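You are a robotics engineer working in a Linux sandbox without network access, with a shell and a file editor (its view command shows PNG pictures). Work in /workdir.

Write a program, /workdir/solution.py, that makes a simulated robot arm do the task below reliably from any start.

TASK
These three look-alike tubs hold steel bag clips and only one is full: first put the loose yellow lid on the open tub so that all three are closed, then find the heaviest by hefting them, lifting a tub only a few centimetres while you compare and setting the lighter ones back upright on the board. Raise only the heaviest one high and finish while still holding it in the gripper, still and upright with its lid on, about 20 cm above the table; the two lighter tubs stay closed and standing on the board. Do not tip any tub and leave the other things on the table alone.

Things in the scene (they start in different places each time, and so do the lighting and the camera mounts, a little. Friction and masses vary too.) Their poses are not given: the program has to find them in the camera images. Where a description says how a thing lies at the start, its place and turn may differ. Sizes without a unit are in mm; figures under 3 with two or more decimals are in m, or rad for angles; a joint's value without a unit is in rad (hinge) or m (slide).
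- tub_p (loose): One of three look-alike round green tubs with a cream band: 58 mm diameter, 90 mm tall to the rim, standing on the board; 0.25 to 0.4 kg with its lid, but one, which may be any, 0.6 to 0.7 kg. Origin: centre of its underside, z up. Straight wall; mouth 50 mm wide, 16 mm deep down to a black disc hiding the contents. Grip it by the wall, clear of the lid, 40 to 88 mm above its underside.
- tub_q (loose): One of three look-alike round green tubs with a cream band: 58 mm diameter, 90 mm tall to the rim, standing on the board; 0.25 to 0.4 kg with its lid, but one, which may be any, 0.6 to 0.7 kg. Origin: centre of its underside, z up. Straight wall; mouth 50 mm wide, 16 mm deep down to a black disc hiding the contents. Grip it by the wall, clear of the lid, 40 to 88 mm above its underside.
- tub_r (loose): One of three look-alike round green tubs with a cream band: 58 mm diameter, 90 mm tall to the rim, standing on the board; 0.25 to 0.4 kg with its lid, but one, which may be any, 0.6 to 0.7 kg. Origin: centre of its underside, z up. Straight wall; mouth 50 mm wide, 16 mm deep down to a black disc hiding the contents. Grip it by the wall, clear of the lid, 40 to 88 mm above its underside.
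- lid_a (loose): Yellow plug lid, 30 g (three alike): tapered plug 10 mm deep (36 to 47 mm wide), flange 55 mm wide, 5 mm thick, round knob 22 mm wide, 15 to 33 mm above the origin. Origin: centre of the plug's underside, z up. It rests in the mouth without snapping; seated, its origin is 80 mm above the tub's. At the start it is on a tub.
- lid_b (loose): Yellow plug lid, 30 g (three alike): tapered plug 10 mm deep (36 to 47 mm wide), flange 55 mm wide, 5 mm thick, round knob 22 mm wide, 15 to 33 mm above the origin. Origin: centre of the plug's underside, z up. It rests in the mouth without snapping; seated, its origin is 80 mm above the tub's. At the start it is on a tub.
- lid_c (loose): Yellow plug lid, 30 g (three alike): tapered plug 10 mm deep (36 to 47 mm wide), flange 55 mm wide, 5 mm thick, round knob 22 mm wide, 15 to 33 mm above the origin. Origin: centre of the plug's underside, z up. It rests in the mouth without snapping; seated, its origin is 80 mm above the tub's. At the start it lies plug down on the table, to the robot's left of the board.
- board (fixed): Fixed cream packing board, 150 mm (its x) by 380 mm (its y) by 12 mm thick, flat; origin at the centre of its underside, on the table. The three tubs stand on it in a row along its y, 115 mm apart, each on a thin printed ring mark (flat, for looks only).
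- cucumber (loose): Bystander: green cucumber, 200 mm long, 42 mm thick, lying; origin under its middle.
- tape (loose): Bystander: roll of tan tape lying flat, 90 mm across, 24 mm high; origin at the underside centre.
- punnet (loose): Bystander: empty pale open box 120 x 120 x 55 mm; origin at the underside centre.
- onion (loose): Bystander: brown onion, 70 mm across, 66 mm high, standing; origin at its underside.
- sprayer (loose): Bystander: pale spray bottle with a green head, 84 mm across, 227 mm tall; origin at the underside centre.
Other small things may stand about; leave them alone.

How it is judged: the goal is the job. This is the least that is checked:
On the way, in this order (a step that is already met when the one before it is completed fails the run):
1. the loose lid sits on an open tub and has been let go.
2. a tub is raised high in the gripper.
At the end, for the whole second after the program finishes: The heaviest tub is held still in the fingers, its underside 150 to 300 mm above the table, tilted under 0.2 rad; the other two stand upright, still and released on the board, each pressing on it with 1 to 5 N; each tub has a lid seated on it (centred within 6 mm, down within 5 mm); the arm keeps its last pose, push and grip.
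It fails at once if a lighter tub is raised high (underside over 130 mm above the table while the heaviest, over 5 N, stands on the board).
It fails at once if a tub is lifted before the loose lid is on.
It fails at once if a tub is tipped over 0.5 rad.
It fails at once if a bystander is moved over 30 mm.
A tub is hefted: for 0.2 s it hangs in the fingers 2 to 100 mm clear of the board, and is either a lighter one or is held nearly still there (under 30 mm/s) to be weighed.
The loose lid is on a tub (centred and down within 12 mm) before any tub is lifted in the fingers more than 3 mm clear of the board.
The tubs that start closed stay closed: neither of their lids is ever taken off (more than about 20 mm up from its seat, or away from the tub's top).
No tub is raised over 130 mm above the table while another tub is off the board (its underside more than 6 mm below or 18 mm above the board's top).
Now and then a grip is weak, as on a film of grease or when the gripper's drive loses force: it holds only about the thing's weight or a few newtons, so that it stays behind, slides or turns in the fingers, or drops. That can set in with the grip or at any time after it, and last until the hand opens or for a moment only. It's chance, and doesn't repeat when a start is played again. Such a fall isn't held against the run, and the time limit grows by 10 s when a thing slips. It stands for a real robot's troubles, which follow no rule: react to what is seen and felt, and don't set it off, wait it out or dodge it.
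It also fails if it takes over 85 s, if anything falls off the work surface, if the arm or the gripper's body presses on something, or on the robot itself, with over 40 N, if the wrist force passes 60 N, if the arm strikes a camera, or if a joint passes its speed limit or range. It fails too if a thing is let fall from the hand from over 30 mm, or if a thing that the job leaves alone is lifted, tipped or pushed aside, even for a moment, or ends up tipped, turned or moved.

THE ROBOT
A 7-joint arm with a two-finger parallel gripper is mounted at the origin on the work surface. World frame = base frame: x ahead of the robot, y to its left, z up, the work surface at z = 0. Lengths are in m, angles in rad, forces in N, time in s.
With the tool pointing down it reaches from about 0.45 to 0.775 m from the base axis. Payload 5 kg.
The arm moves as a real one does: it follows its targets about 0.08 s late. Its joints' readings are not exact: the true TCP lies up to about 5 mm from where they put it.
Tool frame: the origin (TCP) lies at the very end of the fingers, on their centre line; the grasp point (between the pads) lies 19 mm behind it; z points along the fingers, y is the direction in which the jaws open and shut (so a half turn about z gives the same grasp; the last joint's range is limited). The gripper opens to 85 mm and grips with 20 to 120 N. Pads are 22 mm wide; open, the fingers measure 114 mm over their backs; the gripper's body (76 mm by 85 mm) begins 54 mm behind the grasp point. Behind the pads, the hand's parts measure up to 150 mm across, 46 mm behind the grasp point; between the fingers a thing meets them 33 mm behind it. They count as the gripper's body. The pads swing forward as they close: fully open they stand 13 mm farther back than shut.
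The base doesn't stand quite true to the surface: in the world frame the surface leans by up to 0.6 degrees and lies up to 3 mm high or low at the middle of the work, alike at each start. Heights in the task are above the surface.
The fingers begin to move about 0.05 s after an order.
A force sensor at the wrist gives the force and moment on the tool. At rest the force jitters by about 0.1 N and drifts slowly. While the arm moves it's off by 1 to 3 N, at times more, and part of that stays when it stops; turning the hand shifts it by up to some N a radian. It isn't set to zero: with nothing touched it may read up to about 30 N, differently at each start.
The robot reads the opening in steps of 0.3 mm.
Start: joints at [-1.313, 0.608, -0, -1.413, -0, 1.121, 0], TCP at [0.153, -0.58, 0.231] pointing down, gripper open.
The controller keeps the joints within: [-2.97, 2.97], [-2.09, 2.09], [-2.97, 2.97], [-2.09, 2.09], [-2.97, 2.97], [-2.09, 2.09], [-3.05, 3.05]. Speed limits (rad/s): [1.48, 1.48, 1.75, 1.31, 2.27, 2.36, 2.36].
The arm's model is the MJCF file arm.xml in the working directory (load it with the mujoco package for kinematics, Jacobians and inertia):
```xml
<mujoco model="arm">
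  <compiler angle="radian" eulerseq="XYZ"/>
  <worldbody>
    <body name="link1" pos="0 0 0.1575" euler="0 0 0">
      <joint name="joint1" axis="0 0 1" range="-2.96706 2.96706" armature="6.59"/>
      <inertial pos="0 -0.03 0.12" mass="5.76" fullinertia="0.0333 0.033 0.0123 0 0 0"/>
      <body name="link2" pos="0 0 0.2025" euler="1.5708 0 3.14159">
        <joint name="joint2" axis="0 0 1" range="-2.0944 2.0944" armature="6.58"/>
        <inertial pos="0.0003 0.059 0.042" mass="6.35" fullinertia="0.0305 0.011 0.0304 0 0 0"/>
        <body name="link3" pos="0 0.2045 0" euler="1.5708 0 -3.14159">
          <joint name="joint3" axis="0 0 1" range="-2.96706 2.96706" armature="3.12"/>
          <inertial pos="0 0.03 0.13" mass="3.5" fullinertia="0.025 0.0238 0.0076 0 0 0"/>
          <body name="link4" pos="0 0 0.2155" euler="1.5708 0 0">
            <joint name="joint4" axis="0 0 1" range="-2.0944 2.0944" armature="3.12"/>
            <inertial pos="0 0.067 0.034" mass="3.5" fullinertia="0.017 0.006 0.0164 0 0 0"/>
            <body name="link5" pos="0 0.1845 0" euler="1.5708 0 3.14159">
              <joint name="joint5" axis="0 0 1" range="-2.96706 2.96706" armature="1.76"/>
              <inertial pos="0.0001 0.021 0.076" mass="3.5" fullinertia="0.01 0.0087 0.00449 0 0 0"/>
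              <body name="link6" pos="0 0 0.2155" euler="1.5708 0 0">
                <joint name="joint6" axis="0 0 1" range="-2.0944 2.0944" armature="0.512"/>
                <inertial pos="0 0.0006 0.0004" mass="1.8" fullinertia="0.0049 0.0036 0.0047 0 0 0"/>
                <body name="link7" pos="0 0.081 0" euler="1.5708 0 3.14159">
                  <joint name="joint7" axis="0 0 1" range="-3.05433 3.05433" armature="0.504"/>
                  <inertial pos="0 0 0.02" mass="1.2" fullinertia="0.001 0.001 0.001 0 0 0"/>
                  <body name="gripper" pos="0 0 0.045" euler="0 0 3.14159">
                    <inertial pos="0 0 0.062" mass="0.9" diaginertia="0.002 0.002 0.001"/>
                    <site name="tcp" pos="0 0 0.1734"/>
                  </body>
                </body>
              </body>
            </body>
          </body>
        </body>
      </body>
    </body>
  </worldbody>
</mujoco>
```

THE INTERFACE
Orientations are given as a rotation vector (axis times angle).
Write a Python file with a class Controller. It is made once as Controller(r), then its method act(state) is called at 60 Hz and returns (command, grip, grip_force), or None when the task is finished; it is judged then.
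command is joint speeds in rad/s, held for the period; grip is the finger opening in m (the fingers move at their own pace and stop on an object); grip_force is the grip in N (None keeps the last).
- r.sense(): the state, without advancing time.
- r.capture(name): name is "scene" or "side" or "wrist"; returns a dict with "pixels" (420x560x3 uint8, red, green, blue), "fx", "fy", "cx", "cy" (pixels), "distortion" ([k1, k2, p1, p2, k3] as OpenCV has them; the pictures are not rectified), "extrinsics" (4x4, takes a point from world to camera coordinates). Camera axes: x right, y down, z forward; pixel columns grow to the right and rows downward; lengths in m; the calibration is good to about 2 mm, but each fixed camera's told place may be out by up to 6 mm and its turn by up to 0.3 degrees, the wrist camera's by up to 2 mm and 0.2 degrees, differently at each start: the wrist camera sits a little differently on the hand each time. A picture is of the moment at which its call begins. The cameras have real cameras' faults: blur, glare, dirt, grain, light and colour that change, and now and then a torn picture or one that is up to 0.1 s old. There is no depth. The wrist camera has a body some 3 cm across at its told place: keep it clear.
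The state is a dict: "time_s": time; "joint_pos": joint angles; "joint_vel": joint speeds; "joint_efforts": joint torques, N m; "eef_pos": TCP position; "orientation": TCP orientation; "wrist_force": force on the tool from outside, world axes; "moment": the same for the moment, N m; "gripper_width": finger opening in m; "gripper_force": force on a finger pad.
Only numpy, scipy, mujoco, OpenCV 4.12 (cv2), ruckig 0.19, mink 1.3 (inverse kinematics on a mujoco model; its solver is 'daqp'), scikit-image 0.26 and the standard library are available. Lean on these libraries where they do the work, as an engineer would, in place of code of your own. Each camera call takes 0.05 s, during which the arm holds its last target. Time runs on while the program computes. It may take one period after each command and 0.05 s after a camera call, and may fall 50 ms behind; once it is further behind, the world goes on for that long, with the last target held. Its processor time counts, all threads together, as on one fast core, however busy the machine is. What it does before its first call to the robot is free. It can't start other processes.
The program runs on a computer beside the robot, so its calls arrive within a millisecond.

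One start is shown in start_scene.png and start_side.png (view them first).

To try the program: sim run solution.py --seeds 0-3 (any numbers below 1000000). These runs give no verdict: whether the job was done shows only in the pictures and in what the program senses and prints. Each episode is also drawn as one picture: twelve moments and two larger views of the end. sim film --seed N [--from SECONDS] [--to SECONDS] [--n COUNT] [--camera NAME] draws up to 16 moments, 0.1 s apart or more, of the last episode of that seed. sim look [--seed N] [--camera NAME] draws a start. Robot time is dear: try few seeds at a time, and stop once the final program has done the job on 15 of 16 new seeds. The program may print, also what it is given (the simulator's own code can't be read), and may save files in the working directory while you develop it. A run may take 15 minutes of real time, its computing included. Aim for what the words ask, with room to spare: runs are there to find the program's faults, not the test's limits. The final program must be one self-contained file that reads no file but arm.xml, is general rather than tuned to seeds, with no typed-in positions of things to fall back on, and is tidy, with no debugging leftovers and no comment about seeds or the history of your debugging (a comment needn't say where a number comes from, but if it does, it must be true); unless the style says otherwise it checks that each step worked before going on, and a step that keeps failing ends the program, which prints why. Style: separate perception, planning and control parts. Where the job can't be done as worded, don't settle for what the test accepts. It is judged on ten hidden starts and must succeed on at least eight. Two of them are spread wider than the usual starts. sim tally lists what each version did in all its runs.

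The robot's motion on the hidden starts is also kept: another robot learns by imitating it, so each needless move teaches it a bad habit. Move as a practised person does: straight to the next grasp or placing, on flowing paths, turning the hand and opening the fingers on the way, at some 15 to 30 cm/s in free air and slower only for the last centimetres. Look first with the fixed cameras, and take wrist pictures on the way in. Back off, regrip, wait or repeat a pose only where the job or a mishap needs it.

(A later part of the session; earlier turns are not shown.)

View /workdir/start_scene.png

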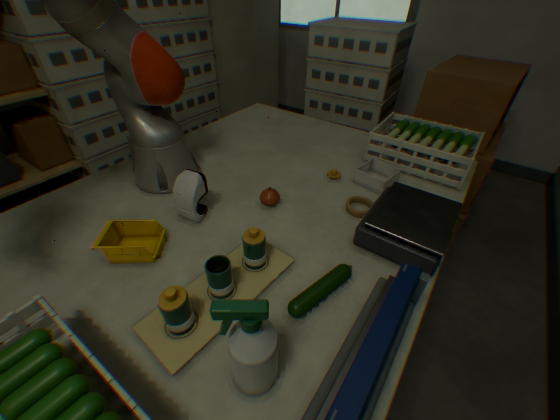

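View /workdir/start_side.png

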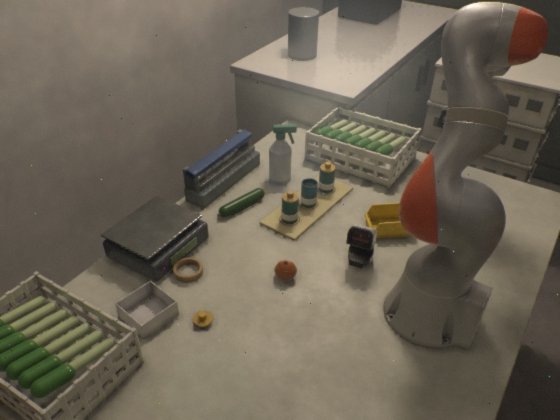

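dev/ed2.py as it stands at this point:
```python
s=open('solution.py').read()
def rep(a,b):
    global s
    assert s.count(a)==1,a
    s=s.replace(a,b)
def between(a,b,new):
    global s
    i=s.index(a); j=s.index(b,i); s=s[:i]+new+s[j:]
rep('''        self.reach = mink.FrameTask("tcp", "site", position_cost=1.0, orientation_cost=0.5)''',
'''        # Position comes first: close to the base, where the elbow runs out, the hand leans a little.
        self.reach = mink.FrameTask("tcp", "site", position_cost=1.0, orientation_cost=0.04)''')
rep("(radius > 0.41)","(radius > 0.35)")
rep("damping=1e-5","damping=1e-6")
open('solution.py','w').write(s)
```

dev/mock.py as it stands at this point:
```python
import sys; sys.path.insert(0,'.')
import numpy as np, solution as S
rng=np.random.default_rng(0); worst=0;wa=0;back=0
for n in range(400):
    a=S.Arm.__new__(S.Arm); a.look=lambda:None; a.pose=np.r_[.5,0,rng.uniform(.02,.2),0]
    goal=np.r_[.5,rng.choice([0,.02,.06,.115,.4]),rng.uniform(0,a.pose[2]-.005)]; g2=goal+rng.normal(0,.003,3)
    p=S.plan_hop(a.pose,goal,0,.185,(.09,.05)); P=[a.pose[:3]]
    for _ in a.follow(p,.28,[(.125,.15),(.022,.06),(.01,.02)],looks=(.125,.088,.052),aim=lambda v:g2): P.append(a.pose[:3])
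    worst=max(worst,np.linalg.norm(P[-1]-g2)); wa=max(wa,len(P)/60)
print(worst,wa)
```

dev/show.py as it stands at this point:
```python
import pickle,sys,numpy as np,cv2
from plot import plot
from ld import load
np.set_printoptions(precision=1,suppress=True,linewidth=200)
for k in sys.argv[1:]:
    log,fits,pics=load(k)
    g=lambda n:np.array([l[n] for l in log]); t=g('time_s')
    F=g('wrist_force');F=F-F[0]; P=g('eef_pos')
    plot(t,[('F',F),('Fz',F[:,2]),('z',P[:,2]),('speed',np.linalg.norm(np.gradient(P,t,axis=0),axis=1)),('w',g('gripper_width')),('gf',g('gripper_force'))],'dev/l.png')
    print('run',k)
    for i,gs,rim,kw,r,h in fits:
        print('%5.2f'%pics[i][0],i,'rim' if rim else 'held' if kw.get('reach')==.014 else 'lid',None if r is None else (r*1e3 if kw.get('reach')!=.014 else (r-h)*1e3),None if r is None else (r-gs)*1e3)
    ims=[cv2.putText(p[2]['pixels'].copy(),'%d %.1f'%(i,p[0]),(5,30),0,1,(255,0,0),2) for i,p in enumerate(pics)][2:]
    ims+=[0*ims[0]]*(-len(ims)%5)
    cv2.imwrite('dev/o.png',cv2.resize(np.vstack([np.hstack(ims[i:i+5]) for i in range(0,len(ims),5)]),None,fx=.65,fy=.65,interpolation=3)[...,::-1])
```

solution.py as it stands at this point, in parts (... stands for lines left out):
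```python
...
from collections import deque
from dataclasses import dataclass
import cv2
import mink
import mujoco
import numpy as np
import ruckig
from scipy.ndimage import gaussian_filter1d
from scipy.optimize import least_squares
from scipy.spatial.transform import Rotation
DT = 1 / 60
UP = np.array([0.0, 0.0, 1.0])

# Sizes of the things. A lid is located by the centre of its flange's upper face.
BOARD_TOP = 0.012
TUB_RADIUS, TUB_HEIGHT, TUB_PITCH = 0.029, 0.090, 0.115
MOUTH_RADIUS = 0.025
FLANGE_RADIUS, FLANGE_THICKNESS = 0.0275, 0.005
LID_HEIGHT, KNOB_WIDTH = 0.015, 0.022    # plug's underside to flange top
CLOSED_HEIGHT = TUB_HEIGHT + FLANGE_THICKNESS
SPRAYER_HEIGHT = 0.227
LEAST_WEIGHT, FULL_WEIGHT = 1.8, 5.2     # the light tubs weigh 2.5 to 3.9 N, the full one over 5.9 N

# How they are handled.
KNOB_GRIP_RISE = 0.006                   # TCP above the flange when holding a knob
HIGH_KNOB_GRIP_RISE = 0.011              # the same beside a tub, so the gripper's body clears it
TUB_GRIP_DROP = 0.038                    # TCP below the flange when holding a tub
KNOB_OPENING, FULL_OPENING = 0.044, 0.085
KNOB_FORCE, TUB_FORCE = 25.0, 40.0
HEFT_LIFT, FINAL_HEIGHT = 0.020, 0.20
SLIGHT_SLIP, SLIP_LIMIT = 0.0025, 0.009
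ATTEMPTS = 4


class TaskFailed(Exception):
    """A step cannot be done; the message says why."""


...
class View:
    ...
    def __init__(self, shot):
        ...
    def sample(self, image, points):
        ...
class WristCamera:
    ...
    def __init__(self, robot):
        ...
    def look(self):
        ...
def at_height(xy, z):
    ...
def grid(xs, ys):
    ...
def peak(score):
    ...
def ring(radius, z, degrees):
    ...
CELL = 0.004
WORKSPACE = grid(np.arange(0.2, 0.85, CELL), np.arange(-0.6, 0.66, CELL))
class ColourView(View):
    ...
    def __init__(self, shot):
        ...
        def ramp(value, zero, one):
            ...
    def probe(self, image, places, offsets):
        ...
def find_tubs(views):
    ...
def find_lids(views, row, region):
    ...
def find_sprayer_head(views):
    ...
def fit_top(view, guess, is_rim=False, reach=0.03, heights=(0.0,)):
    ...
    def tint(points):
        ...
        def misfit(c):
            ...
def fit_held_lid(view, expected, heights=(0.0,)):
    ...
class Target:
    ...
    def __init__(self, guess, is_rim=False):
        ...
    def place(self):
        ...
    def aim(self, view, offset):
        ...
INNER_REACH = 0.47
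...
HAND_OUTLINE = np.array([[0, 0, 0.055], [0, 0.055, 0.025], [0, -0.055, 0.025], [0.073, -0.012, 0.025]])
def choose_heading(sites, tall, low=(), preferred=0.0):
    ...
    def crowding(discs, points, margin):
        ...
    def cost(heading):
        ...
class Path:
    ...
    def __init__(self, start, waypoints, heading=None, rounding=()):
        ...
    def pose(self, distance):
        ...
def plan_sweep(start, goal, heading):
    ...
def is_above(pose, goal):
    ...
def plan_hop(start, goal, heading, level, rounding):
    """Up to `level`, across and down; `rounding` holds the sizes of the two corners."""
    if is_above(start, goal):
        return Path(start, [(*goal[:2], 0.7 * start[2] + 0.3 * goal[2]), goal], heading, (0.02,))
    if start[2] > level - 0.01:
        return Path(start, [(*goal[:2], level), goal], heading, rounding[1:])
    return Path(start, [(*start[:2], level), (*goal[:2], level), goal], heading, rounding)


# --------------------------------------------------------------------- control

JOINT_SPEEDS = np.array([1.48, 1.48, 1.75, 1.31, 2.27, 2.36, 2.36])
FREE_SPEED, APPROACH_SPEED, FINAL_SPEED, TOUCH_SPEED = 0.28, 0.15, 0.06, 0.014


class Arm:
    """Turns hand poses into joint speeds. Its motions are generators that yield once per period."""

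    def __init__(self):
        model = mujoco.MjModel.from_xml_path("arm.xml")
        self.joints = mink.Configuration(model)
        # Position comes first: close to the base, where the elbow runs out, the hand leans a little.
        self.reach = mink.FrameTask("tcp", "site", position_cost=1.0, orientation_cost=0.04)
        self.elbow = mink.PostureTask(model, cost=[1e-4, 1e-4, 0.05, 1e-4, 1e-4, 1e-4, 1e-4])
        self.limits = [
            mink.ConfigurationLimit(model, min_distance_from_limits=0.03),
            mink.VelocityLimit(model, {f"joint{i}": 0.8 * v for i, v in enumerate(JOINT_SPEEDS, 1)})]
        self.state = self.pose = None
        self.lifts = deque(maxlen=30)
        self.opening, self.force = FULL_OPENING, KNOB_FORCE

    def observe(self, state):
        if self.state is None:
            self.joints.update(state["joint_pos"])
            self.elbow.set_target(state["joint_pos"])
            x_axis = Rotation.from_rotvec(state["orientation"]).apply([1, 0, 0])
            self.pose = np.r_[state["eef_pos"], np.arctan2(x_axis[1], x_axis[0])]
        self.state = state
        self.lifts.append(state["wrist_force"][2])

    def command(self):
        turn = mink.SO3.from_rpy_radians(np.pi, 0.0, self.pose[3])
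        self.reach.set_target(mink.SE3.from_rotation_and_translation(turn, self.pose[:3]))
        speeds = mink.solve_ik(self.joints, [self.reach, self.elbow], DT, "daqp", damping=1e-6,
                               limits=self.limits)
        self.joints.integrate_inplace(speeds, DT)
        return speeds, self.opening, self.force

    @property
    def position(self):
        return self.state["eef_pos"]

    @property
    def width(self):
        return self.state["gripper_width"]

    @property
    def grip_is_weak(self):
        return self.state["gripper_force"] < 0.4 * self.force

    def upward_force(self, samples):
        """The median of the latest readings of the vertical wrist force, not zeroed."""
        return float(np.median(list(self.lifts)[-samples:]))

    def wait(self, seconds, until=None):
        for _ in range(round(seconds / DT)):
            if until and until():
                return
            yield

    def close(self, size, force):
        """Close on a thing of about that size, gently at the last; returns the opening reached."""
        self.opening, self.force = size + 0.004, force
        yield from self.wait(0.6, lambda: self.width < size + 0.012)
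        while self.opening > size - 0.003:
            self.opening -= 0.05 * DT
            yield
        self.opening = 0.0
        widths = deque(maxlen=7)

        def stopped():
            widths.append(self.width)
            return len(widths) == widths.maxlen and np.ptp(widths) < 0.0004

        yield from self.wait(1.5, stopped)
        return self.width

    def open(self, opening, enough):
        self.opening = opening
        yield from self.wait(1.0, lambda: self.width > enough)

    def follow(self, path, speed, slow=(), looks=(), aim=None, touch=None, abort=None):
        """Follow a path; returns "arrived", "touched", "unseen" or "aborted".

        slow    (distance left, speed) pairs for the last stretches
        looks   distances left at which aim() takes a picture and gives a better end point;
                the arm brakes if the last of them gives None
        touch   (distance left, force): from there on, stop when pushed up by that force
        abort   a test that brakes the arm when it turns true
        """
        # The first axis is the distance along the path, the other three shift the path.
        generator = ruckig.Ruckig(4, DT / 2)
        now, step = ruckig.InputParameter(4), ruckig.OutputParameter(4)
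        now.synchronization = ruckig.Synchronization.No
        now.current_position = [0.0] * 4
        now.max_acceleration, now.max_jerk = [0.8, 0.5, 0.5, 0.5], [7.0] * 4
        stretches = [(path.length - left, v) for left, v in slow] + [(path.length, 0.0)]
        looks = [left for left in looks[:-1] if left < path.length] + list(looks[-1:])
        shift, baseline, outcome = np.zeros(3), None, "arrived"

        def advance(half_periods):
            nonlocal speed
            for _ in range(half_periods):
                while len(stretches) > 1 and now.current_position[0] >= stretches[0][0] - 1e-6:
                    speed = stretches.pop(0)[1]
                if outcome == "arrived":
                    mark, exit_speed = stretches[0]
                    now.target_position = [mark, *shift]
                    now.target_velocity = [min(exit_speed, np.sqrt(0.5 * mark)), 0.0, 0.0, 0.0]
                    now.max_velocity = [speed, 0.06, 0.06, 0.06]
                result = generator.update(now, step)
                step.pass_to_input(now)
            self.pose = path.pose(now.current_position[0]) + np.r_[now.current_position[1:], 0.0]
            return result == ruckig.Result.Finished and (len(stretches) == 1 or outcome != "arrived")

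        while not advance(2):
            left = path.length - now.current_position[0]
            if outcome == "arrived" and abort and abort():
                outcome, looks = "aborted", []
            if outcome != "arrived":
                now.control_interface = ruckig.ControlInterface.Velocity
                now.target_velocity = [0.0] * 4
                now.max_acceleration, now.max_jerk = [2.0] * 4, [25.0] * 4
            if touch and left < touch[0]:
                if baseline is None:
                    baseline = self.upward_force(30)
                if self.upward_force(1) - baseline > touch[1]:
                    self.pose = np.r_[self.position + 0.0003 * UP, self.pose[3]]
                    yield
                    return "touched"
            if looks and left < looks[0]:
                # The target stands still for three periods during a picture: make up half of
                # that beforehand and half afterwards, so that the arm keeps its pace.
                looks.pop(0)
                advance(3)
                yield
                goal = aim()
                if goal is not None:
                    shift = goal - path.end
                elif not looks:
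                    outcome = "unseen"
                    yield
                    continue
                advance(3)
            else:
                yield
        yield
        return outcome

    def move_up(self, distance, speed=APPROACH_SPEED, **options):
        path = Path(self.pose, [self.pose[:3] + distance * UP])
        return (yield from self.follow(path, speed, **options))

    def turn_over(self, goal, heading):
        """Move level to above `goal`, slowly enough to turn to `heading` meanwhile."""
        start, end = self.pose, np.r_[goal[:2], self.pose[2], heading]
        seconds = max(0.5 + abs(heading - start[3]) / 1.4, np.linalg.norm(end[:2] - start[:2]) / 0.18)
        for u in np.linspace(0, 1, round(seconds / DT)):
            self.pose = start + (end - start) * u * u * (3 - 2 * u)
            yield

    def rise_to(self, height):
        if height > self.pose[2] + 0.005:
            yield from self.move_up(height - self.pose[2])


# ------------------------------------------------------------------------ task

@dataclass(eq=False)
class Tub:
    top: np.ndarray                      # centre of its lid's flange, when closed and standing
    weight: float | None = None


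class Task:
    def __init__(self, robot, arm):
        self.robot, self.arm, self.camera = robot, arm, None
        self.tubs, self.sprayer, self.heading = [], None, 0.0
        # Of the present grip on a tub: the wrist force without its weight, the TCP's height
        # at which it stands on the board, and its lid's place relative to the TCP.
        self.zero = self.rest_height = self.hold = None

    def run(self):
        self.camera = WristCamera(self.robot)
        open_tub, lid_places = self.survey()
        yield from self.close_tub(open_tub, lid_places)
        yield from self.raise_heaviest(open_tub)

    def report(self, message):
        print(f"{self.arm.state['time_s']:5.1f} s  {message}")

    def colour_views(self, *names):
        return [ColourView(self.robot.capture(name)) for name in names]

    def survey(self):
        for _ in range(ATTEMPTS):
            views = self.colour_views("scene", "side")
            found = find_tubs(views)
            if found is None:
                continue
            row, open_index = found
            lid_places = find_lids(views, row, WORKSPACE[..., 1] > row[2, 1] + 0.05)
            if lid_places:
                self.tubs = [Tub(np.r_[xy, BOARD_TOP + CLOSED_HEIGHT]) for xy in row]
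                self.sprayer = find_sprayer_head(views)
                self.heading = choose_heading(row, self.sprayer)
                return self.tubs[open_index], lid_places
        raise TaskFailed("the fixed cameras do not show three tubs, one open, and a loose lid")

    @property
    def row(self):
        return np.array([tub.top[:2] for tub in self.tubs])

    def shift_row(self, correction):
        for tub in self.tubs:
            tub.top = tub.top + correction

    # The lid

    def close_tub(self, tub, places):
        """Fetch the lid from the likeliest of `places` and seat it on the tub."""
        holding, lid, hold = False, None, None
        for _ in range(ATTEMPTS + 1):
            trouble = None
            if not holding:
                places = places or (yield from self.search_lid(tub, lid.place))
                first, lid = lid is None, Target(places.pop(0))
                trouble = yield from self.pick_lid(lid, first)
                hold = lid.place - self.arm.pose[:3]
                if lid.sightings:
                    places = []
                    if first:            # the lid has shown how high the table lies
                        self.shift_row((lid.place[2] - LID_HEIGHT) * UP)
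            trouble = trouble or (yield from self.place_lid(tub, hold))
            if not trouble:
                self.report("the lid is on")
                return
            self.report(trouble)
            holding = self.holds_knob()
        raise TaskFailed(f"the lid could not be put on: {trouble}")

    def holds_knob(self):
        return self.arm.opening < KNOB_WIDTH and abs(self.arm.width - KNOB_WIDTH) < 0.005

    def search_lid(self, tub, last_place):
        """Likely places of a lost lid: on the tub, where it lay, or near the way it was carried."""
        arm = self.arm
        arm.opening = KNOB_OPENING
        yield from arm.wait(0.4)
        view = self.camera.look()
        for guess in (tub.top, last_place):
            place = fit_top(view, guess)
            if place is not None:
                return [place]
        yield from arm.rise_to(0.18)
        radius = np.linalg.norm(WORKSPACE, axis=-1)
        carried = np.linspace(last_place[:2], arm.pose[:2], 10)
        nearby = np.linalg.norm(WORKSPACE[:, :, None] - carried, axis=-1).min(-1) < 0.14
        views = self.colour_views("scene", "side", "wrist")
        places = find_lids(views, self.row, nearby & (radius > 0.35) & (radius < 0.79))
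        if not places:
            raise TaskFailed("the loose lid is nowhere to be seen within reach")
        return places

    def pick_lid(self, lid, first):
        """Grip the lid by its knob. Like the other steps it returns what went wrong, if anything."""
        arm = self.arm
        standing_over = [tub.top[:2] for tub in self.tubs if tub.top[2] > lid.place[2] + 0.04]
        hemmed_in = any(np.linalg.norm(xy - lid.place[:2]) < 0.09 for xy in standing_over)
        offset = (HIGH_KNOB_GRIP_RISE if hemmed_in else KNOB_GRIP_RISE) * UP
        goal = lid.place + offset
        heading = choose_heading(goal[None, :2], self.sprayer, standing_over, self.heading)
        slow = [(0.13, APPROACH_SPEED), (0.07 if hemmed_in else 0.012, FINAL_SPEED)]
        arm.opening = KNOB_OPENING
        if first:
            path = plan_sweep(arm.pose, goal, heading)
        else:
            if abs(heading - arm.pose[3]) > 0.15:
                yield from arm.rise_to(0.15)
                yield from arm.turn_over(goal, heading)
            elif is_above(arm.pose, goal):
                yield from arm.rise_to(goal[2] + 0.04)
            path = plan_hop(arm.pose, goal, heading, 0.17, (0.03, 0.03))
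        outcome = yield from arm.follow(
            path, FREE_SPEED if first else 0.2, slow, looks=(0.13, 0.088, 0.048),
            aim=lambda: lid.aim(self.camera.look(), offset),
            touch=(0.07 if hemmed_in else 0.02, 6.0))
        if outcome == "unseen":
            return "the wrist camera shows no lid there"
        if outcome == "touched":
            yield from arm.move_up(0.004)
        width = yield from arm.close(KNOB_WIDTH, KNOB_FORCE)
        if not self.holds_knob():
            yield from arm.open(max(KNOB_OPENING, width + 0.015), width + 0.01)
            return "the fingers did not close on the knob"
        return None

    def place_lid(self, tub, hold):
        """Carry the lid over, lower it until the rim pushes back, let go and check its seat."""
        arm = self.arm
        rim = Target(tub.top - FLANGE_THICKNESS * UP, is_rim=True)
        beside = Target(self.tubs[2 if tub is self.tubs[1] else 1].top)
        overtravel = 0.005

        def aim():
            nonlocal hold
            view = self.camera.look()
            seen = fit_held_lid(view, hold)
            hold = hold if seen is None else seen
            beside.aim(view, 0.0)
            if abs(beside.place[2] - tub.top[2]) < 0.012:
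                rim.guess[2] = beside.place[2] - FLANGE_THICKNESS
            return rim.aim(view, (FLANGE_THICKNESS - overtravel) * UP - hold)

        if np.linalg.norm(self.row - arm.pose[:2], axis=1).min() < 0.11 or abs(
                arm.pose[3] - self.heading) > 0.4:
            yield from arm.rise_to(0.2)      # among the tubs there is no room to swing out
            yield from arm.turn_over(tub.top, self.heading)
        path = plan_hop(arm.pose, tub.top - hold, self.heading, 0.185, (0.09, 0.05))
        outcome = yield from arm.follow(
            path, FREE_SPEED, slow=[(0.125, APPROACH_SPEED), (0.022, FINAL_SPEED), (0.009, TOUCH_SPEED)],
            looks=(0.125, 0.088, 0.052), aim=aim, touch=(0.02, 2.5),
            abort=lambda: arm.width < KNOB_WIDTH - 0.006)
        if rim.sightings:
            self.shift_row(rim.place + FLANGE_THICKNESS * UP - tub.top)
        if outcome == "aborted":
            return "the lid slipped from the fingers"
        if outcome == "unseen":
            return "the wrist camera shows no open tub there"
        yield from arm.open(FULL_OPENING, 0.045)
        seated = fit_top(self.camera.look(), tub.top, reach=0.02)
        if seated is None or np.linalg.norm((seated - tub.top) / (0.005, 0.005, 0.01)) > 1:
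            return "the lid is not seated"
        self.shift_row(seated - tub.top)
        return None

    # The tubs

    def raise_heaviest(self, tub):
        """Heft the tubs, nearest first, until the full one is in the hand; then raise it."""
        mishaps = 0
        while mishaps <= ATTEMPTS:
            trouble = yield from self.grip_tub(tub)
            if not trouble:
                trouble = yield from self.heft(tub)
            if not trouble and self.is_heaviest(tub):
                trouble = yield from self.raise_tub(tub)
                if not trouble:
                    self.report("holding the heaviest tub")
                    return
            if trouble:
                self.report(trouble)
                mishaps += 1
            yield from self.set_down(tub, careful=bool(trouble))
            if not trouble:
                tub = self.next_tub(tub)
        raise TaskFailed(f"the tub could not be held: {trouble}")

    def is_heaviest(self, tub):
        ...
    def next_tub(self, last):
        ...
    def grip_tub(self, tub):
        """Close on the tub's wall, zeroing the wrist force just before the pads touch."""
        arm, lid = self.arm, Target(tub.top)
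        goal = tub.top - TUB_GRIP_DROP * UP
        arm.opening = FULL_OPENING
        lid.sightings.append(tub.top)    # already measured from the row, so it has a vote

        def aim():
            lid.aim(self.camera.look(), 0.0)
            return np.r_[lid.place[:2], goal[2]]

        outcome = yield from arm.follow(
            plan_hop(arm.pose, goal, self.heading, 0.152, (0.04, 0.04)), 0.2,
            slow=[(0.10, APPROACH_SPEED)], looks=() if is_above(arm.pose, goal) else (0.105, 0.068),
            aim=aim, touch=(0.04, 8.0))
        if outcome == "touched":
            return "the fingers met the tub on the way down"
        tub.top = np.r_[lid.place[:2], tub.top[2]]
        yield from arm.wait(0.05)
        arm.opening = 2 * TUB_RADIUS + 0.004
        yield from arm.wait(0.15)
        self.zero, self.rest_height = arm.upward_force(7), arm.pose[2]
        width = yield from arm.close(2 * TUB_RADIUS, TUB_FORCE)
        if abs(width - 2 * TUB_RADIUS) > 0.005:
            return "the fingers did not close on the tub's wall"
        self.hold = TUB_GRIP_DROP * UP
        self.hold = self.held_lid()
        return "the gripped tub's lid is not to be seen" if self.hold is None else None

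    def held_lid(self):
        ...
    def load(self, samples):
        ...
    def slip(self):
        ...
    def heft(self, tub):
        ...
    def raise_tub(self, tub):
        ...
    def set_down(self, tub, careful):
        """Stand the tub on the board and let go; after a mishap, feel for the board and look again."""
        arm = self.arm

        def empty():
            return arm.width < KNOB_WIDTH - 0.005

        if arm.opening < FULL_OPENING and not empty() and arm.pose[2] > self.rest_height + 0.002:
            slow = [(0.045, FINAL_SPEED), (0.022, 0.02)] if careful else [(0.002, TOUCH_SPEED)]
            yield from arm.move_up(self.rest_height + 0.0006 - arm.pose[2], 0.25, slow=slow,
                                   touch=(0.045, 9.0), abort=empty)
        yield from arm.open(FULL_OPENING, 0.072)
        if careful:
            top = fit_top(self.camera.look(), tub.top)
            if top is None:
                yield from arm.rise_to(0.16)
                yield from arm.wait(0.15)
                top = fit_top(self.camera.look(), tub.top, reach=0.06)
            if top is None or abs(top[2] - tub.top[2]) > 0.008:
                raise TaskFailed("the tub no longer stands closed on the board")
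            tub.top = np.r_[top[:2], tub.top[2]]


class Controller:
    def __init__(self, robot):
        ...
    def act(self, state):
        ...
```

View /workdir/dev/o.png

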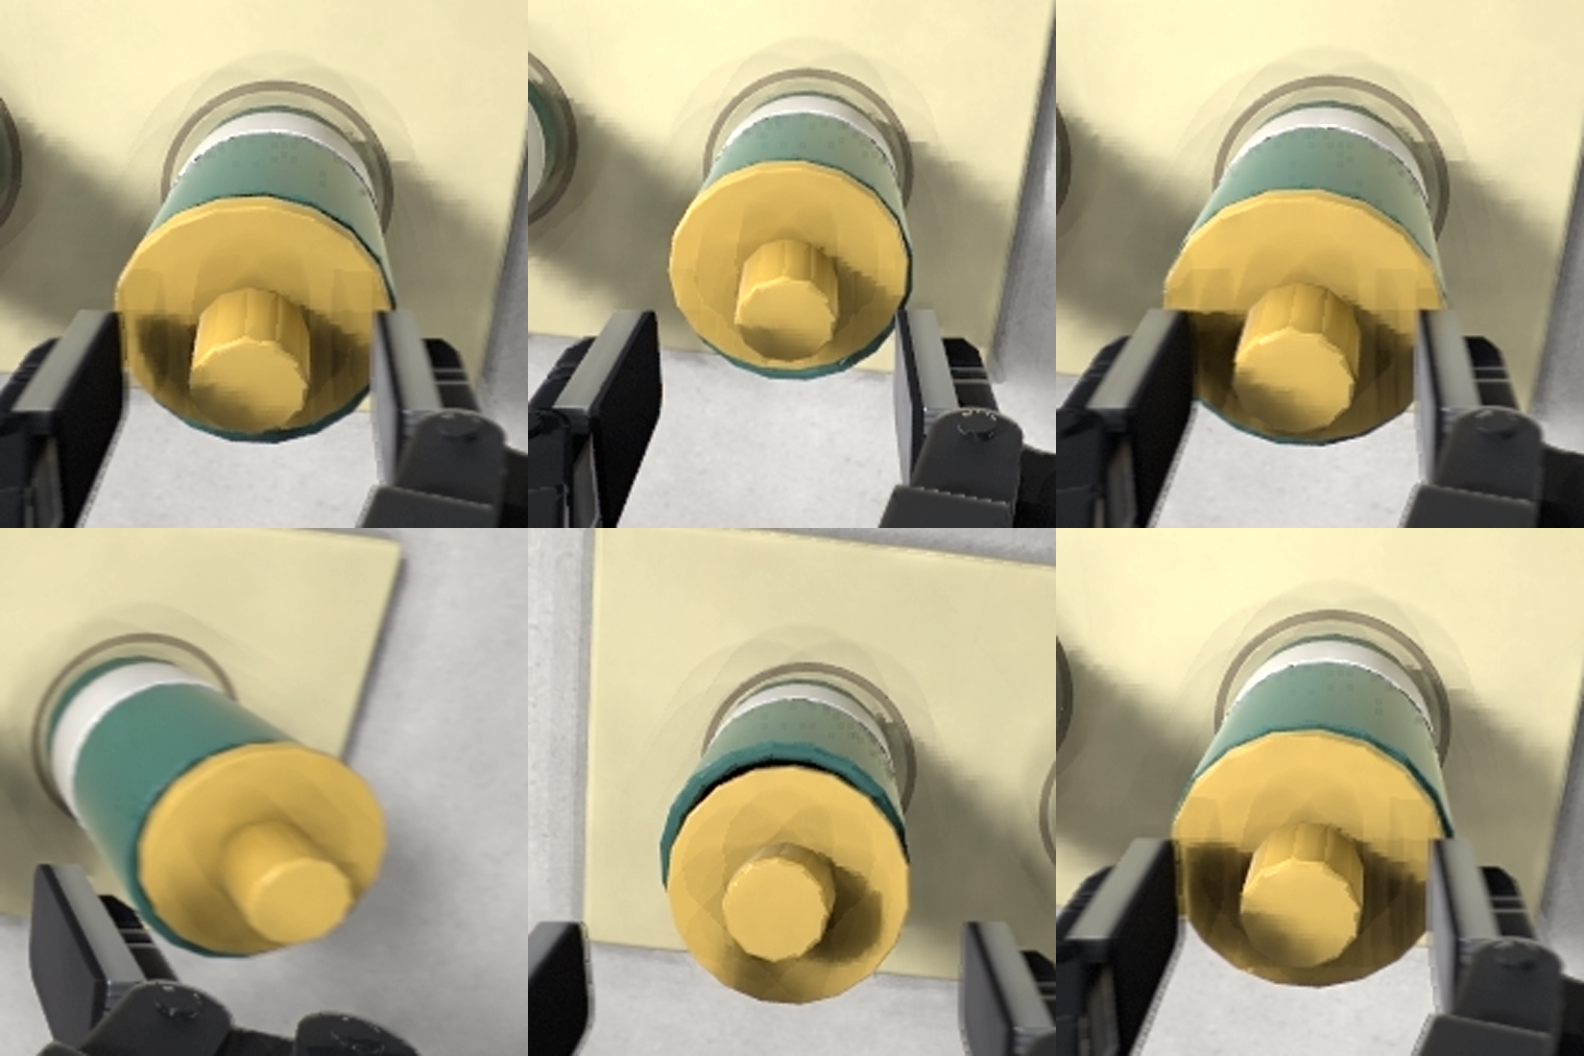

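```bash
cd /workdir; cat dev/edlib.py - > dev/ed2.py <<'E'
rep('''class Arm:''','''class Profile:
    """Jerk-limited motion of some coordinates from zero, advanced in half periods."""

    def __init__(self, size, acceleration):
        self.size, self.generator = size, ruckig.Ruckig(size, DT / 2)
        self.now, self.next = ruckig.InputParameter(size), ruckig.OutputParameter(size)
        self.now.current_position = [0.0] * size
        self.now.max_acceleration, self.now.max_jerk = [acceleration] * size, [7.0] * size
        self.head_for([0.0] * size, FINAL_SPEED)
        self.done = False

    @property
    def position(self):
        return np.array(self.now.current_position)

    def head_for(self, target, speed, exit_speed=0.0):
        self.now.target_position = list(target)
        self.now.max_velocity, self.now.target_velocity = [speed] * self.size, [exit_speed] * self.size
        self.done = False

    def brake(self):
        self.now.control_interface = ruckig.ControlInterface.Velocity
        self.now.target_velocity = [0.0] * self.size
        self.now.max_acceleration, self.now.max_jerk = [2.0] * self.size, [25.0] * self.size
        self.done = False

    def advance(self):
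        self.done = self.generator.update(self.now, self.next) == ruckig.Result.Finished
        self.next.pass_to_input(self.now)


class Arm:''')
between("        # The first axis is the distance","    def move_up(",'''        stretches = [(path.length - left, v) for left, v in slow] + [(path.length, 0.0)]
        while len(stretches) > 1 and stretches[0][0] < 0.2 * stretches[0][1]:
            speed = stretches.pop(0)[1]      # too short to speed up in
        looks = [left for left in looks[:-1] if left < path.length] + list(looks[-1:])
        progress, shift = Profile(1, 0.8), Profile(3, 0.5)
        progress.head_for(stretches[0][:1], speed, stretches[0][1])
        baseline, outcome = None, "arrived"

        def advance(half_periods):
            for _ in range(half_periods):
                progress.advance()
                shift.advance()
                if progress.done and len(stretches) > 1:
                    cruise = stretches.pop(0)[1]
                    progress.head_for(stretches[0][:1], cruise, stretches[0][1])
            self.pose = path.pose(progress.position[0]) + np.r_[shift.position, 0.0]

        def brake(reason):
            nonlocal outcome
            outcome = reason
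            del stretches[1:], looks[:]
            progress.brake()
            shift.brake()

        while not (progress.done and shift.done):
            advance(2)
            left = path.length - progress.position[0]
            if outcome == "arrived" and abort and abort():
                brake("aborted")
            if touch and left < touch[0]:
                if baseline is None:
                    baseline = self.upward_force(30)
                if self.upward_force(1) - baseline > touch[1]:
                    self.pose = np.r_[self.position + 0.0003 * UP, self.pose[3]]
                    yield
                    return "touched"
            if looks and left < looks[0]:
                # The target stands still for three periods during a picture: make up half of
                # that beforehand and half afterwards, so that the arm keeps its pace.
                looks.pop(0)
                advance(3)
                yield
                goal = aim()
                if goal is not None:
                    shift.head_for(goal - path.end, FINAL_SPEED)
                elif not looks:
                    brake("unseen")
                advance(3)
            else:
                yield
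        return outcome

''')
rep("yield from self.close_tub(open_tub, lid_places)","yield from self.close_tub(open_tub, lid_places, first=True)")
between("    def close_tub(","    def holds_knob(",'''    def close_tub(self, tub, places, first=False):
        """Fetch the lid from the likeliest of `places`, or search for it, and seat it on the tub."""
        lid, hold = Target(tub.top), None
        for _ in range(ATTEMPTS + 1):
            trouble = None
            if not self.holds_knob():
                places = places or (yield from self.search_lid(tub, lid.place))
                lid = Target(places.pop(0))
                trouble = yield from self.pick_lid(lid, first)
                hold = lid.place - self.arm.pose[:3]
                if lid.sightings:
                    places = []
                    if first:            # the lid has shown how high the table lies
                        self.shift_row((lid.place[2] - LID_HEIGHT) * UP)
                first = False
            trouble = trouble or (yield from self.place_lid(tub, hold))
            if not trouble:
                self.report("the lid is on")
                return
            self.report(trouble)
        raise TaskFailed(f"the lid could not be put on: {trouble}")

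''')
rep('''            beside.aim(view, 0.0)
            if abs(beside.place[2] - tub.top[2]) < 0.012:
                rim.guess[2] = beside.place[2] - FLANGE_THICKNESS
''','''            level = fit_top(view, beside.top)
            if level is not None and abs(level[2] - tub.top[2]) < 0.012:
                rim.guess[2] = level[2] - FLANGE_THICKNESS
''')
rep("beside = Target(self.tubs[2 if tub is self.tubs[1] else 1].top)","beside = self.tubs[2 if tub is self.tubs[1] else 1]     # its lid gives the rim's height")
rep("            self.shift_row(rim.place + FLANGE_THICKNESS * UP - tub.top)\n","            self.shift_row(np.r_[rim.place[:2], rim.guess[2] + FLANGE_THICKNESS] - tub.top)\n")
between("        seated = fit_top(self.camera.look(), tub.top, reach=0.02)","    # The tubs",'''        lid = self.see_lid(tub)
        if lid is None or np.linalg.norm(lid[:2] - tub.top[:2]) > 0.012:
            return "the lid is not on the tub"
        if np.linalg.norm(lid[:2] - tub.top[:2]) > 0.0045 or abs(lid[2] - tub.top[2]) > SEAT_TOLERANCE:
            return (yield from self.press_lid(tub))
        tub.top = lid
        return None

    def see_lid(self, tub, reach=0.025):
        for _ in range(2):
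            lid = fit_top(self.camera.look(), tub.top, reach=reach)
            if lid is not None:
                return lid
        return None

    def press_lid(self, tub):
        """Seat a lid that is wedged at a slant by pressing on its knob with the shut fingers."""
        arm = self.arm
        self.report("the lid sits askew: pressing it down")
        above = tub.top + (KNOB_HEIGHT + 0.012) * UP
        yield from arm.rise_to(above[2])
        arm.opening = 0.0
        yield from arm.follow(Path(arm.pose, [above]), APPROACH_SPEED)
        yield from arm.wait(1.0, lambda: arm.width < 0.004)
        yield from arm.move_up(-0.02, TOUCH_SPEED, touch=(0.019, 12.0))
        arm.opening = FULL_OPENING
        yield from arm.wait(1.0, lambda: arm.width > 0.075)
        lid = self.see_lid(tub)
        if lid is None or np.abs(lid - tub.top).max() > 2 * SEAT_TOLERANCE:
            return "the lid will not seat"
        tub.top = lid
        return None

''')
rep("LID_HEIGHT, KNOB_WIDTH = 0.015, 0.022    # plug's underside to flange top","LID_HEIGHT = 0.015                       # plug's underside to flange top\nKNOB_WIDTH, KNOB_HEIGHT = 0.022, 0.018")
rep("ATTEMPTS = 4","SEAT_TOLERANCE = 0.004\nATTEMPTS = 4")
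rep('''            lid.aim(self.camera.look(), 0.0)
            return np.r_[lid.place[:2], goal[2]]
''','''            return lid.aim(self.camera.look(), -TUB_GRIP_DROP * UP)
''')
rep("        tub.top = np.r_[lid.place[:2], tub.top[2]]\n","        tub.top = lid.place\n")
rep("        lid.sightings.append(tub.top)    # already measured from the row, so it has a vote\n\n        def aim():\n            return lid.aim(self.camera.look(), -TUB_GRIP_DROP * UP)\n\n",
    "        lid.sightings = [tub.top] * 2    # already known from the row: only two pictures outvote it\n")
rep("            aim=aim, touch=(0.04, 8.0))","            aim=lambda: lid.aim(self.camera.look(), -TUB_GRIP_DROP * UP), touch=(0.045, 8.0))")
between("        if careful:\n            top = fit_top","class Controller",'''
    def recover(self, tub):
        """After a mishap, find the tub again and see to its lid."""
        arm = self.arm
        lid = self.see_lid(tub)
        if lid is None:
            yield from arm.rise_to(0.17)
            yield from arm.wait(0.3)
            lid = self.see_lid(tub, reach=0.05)
        if lid is not None and abs(lid[2] - tub.top[2]) < 0.02:
            askew = abs(lid[2] - tub.top[2]) > SEAT_TOLERANCE
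            tub.top = np.r_[lid[:2], tub.top[2]]
            if not askew or not (yield from self.press_lid(tub)):
                return
        else:
            rim = fit_top(self.camera.look(), tub.top - FLANGE_THICKNESS * UP, is_rim=True, reach=0.05)
            if rim is None:
                raise TaskFailed("the tub is no longer to be seen standing on the board")
            tub.top = rim + FLANGE_THICKNESS * UP
            self.report("the tub has lost its lid")
        yield from self.close_tub(tub, [])


''')
rep('''            if not trouble:
                tub = self.next_tub(tub)''','''            if trouble:
                yield from self.recover(tub)
            else:
                tub = self.next_tub(tub)''')
rep("after a mishap, feel for the board and look again.","after a mishap, feel for the board.")
rep("np.linalg.norm(WORKSPACE[:, :, None] - carried, axis=-1).min(-1) < 0.14","np.linalg.norm(WORKSPACE[:, :, None] - carried, axis=-1).min(-1) < 0.16")
rep("(radius > 0.35)","(radius > 0.34)")
open('solution.py','w').write(s)
E
python dev/ed2.py
cat > dev/mock.py <<'E'
import sys; sys.path.insert(0,'.')
import numpy as np, solution as S
rng=np.random.default_rng(0); worst=0;wa=0;back=0
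for n in range(900):
    a=S.Arm.__new__(S.Arm); a.pose=np.r_[.5,0,rng.uniform(.02,.2),0]
    goal=np.r_[.5,rng.choice([0,.02,.06,.115,.4]),rng.uniform(0,a.pose[2]-.003)]; g2=goal+rng.normal(0,.003,3)
    p=S.plan_hop(a.pose,goal,0,.185,(.09,.05)); P=[a.pose[:3]]; D=[0]; f=p.pose; p.pose=lambda d:(D.append(d),f(d))[1]
    slow=[[(.125,.15),(.022,.06),(.009,.014)],[(.13,.15),(.07,.06)],[(.045,.06),(.022,.02)],[(.002,.014)],[(.13,.15),(.012,.06)]][n%5]
    for _ in a.follow(p,.28,slow,looks=(.125,.088,.052),aim=lambda:g2): P.append(a.pose[:3])
    worst=max(worst,np.linalg.norm(P[-1]-g2)); wa=max(wa,len(P)/60); back=min(back,np.diff(D).min())
print(worst,wa,back)
E
python dev/mock.py
mk(){ (cat solution.py dev/hook.py; echo "MODES=$1"; cat dev/fault.py) > dev/inj.py; }
mk "('between','raise')"; sim run dev/inj.py --seeds 3;mk "('raise',)"; sim run dev/inj.py --seeds 9;  python dev/show.py 11 10
```

View /workdir/dev/o.png

```text
6.852157730108388e-17 4.116666666666666 0
seed 3: ran (32.94 s, 0.41 s of it while the program computed)
  peaks (forces smoothed over 0.04 s; joint_speed as a share of its limit): {'wrist_N': 17.05, 'joint_speed': 0.46}
  printed:
    log 10
    inject between 7.94
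      8.4 s  the lid slipped from the fingers
     15.2 s  the lid sits askew: pressing it down
     17.6 s  the lid is on
     19.7 s  tub 1 weighs 2.72 N
     23.7 s  tub 2 weighs 3.27 N
     27.7 s  tub 3 weighs 6.65 N
    inject raise 28.22
     28.5 s  the tub slipped while it was raised
     30.4 s  the tub has lost its lid
    Stopped: the loose lid is nowhere to be seen within reach.
seed 3 drawn, picture: /workdir/pics/film_32_3.png
1 run
seed 9: ran (29.21 s, 0.36 s of it while the program computed)
  peaks (forces smoothed over 0.04 s; joint_speed as a share of its limit): {'wrist_N': 9.86, 'joint_speed': 0.55}
  printed:
    log 11
      9.6 s  the lid is on
     11.6 s  tub 1 weighs 6.05 N
    inject raise 12.16
     12.4 s  the tub slipped while it was raised
     14.4 s  the tub has lost its lid
     24.1 s  the lid is on
     26.1 s  tub 1 weighs 6.32 N
     27.9 s  holding the heaviest tub
seed 9 drawn, picture: /workdir/pics/film_33_9.png
1 run
run 11
 4.11 3 lid [551.4 254.6  15.1] [ 7.4 -9.4  0.1]
 4.38 4 lid [551.2 254.3  14.3] [ 7.2 -9.7 -0.7]
 4.64 5 lid [550.2 254.4  13.1] [ 6.2 -9.6 -1.9]
 8.04 6 held [ -3.4  -0.2 -10.3] [-3.4 -0.2 -4.3]
 8.04 6 lid [ 589.9 -161.7  104.4] [ 1.9 -5.7 -1.9]
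 8.04 6 rim [ 606.4 -277.7   99.4] [ 1.3 -8.   0. ]
 8.29 7 held [-2.6 -0.1 -9.2] [0.7 0.1 1. ]
 8.29 7 lid [ 589.3 -161.4  105.2] [ 1.3 -5.4 -1.1]
 8.29 7 rim [ 605.7 -277.3  100.2] [ 0.6 -7.6  0. ]
 8.53 8 held [-2.3  0.1 -8.8] [0.3 0.1 0.5]
 8.53 8 lid [ 588.3 -160.7  105.1] [ 0.3 -4.7 -1.2]
 8.53 8 rim [ 604.8 -276.8  100.1] [-0.3 -7.1  0. ]
 9.61 9 lid [ 604.1 -276.7  105.9] [-1.6  0.6  0.8]
10.78 10 held [-0.   0.5 38.8] [-0.   0.5  0.8]
11.64 11 held [ 0.   0.4 38.9] [ 0.1 -0.   0. ]
13.46 12 lid None None
13.51 13 lid None None
14.38 14 lid None None
14.43 15 lid None None
14.47 16 rim [ 609.  -301.7  100.9] [  4.9 -24.9   0. ]
14.93 17 lid None None
14.93 17 lid None None
17.29 21 lid [ 560.9 -221.9   32.2] [ 4.9 -5.9  5.2]
17.57 22 lid [ 560.4 -222.8   30. ] [ 4.4 -6.8  3. ]
18.12 23 lid [ 560.3 -222.8   29.7] [ 4.3 -6.8  2.7]
22.61 24 held [ -2.4  -0.1 -15.6] [-2.4 -0.1 -4.6]
22.61 24 lid [ 588.6 -161.3  107.9] [0.  2.3 2.9]
22.61 24 rim [ 608.7 -301.5  102.9] [-0.4  0.2  0. ]
24.07 25 lid [ 607.9 -301.3  105.8] [-0.8  0.2 -2.2]
25.27 26 held [-0.3  0.8 38.6] [-0.3  0.8  0.6]
26.14 27 held [-0.4  0.8 38.4] [-0.   0.  -0.2]
27.61 28 held [ 0.2  0.2 35.9] [ 0.6 -0.6 -2.5]
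27.86 29 held [ 0.2  0.2 35.8] [ 0.  0. -0.]
run 10
 4.22 3 lid [468.7 322.1  15.7] [ 0.7 10.1  0.7]
 4.51 4 lid [468.9 322.1  15.3] [ 0.9 10.1  0.3]
 4.78 5 lid [468.9 322.   14.7] [ 0.9 10.  -0.3]
 8.84 6 lid None None
 8.84 6 lid None None
10.42 10 lid [373.7 -10.   10.5] [ 5.7  2.  -4.5]
10.68 11 lid [374.3 -10.4  12.1] [ 6.3  1.6 -2.9]
10.95 12 lid [373.4 -10.4  11.1] [ 5.4  1.6 -3.9]
13.47 13 held [-0.3  0.8 -1.4] [-0.3  0.8  4.6]
13.47 13 lid [ 477.2 -152.3  109.8] [1.2 7.7 2.5]
13.47 13 rim [ 463.9 -265.   104.8] [5.2 8.7 0. ]
13.72 14 held [-0.6  0.9 -3.2] [-0.3  0.1 -1.8]
13.72 14 lid [ 476.7 -152.3  109.4] [0.7 7.7 2.1]
13.72 14 rim [ 463.4 -265.3  104.4] [4.6 8.4 0. ]
13.95 15 held [-0.2  0.8 -4.9] [ 0.4 -0.  -1.8]
13.95 15 lid [ 475.4 -151.   105.7] [-0.6  9.  -1.6]
13.95 15 rim [ 461.4 -265.7  100.7] [2.7 8.  0. ]
15.15 16 lid [ 459.9 -264.1   99.2] [-3.4  1.2 -6.5]
17.55 17 lid [ 461.4 -265.   101.6] [-2.   0.3 -4.1]
18.83 18 held [-2.6  3.7 38.7] [-2.6  3.7  0.7]
19.70 19 held [-2.3  3.5 38.7] [ 0.2 -0.2 -0. ]
21.48 20 lid [ 476.4 -151.7  106.1] [-4.2 -0.1  0.4]
21.73 21 lid [ 476.4 -151.5  104.9] [-4.2  0.2 -0.7]
22.85 22 held [-0.8  1.3 36.5] [-0.8  1.3 -1.5]
23.72 23 held [-0.8  1.3 36.5] [ 0.  0. -0.]
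25.50 24 lid [490.6 -36.2 104.6] [-7.3  1.7 -1. ]
25.75 25 lid [490.6 -36.2 103.6] [-7.3  1.7 -2.1]
26.83 26 held [-0.3  1.1 37.9] [-0.3  1.1 -0.1]
27.70 27 held [-0.3  1.2 37.6] [-0.   0.  -0.3]
29.50 28 lid None None
29.55 29 lid None None
30.42 30 lid None None
30.47 31 lid None None
30.52 32 rim [514.  -50.   99.6] [ 23.4 -13.7   0. ]
30.97 33 lid None None
30.97 33 lid None None
```

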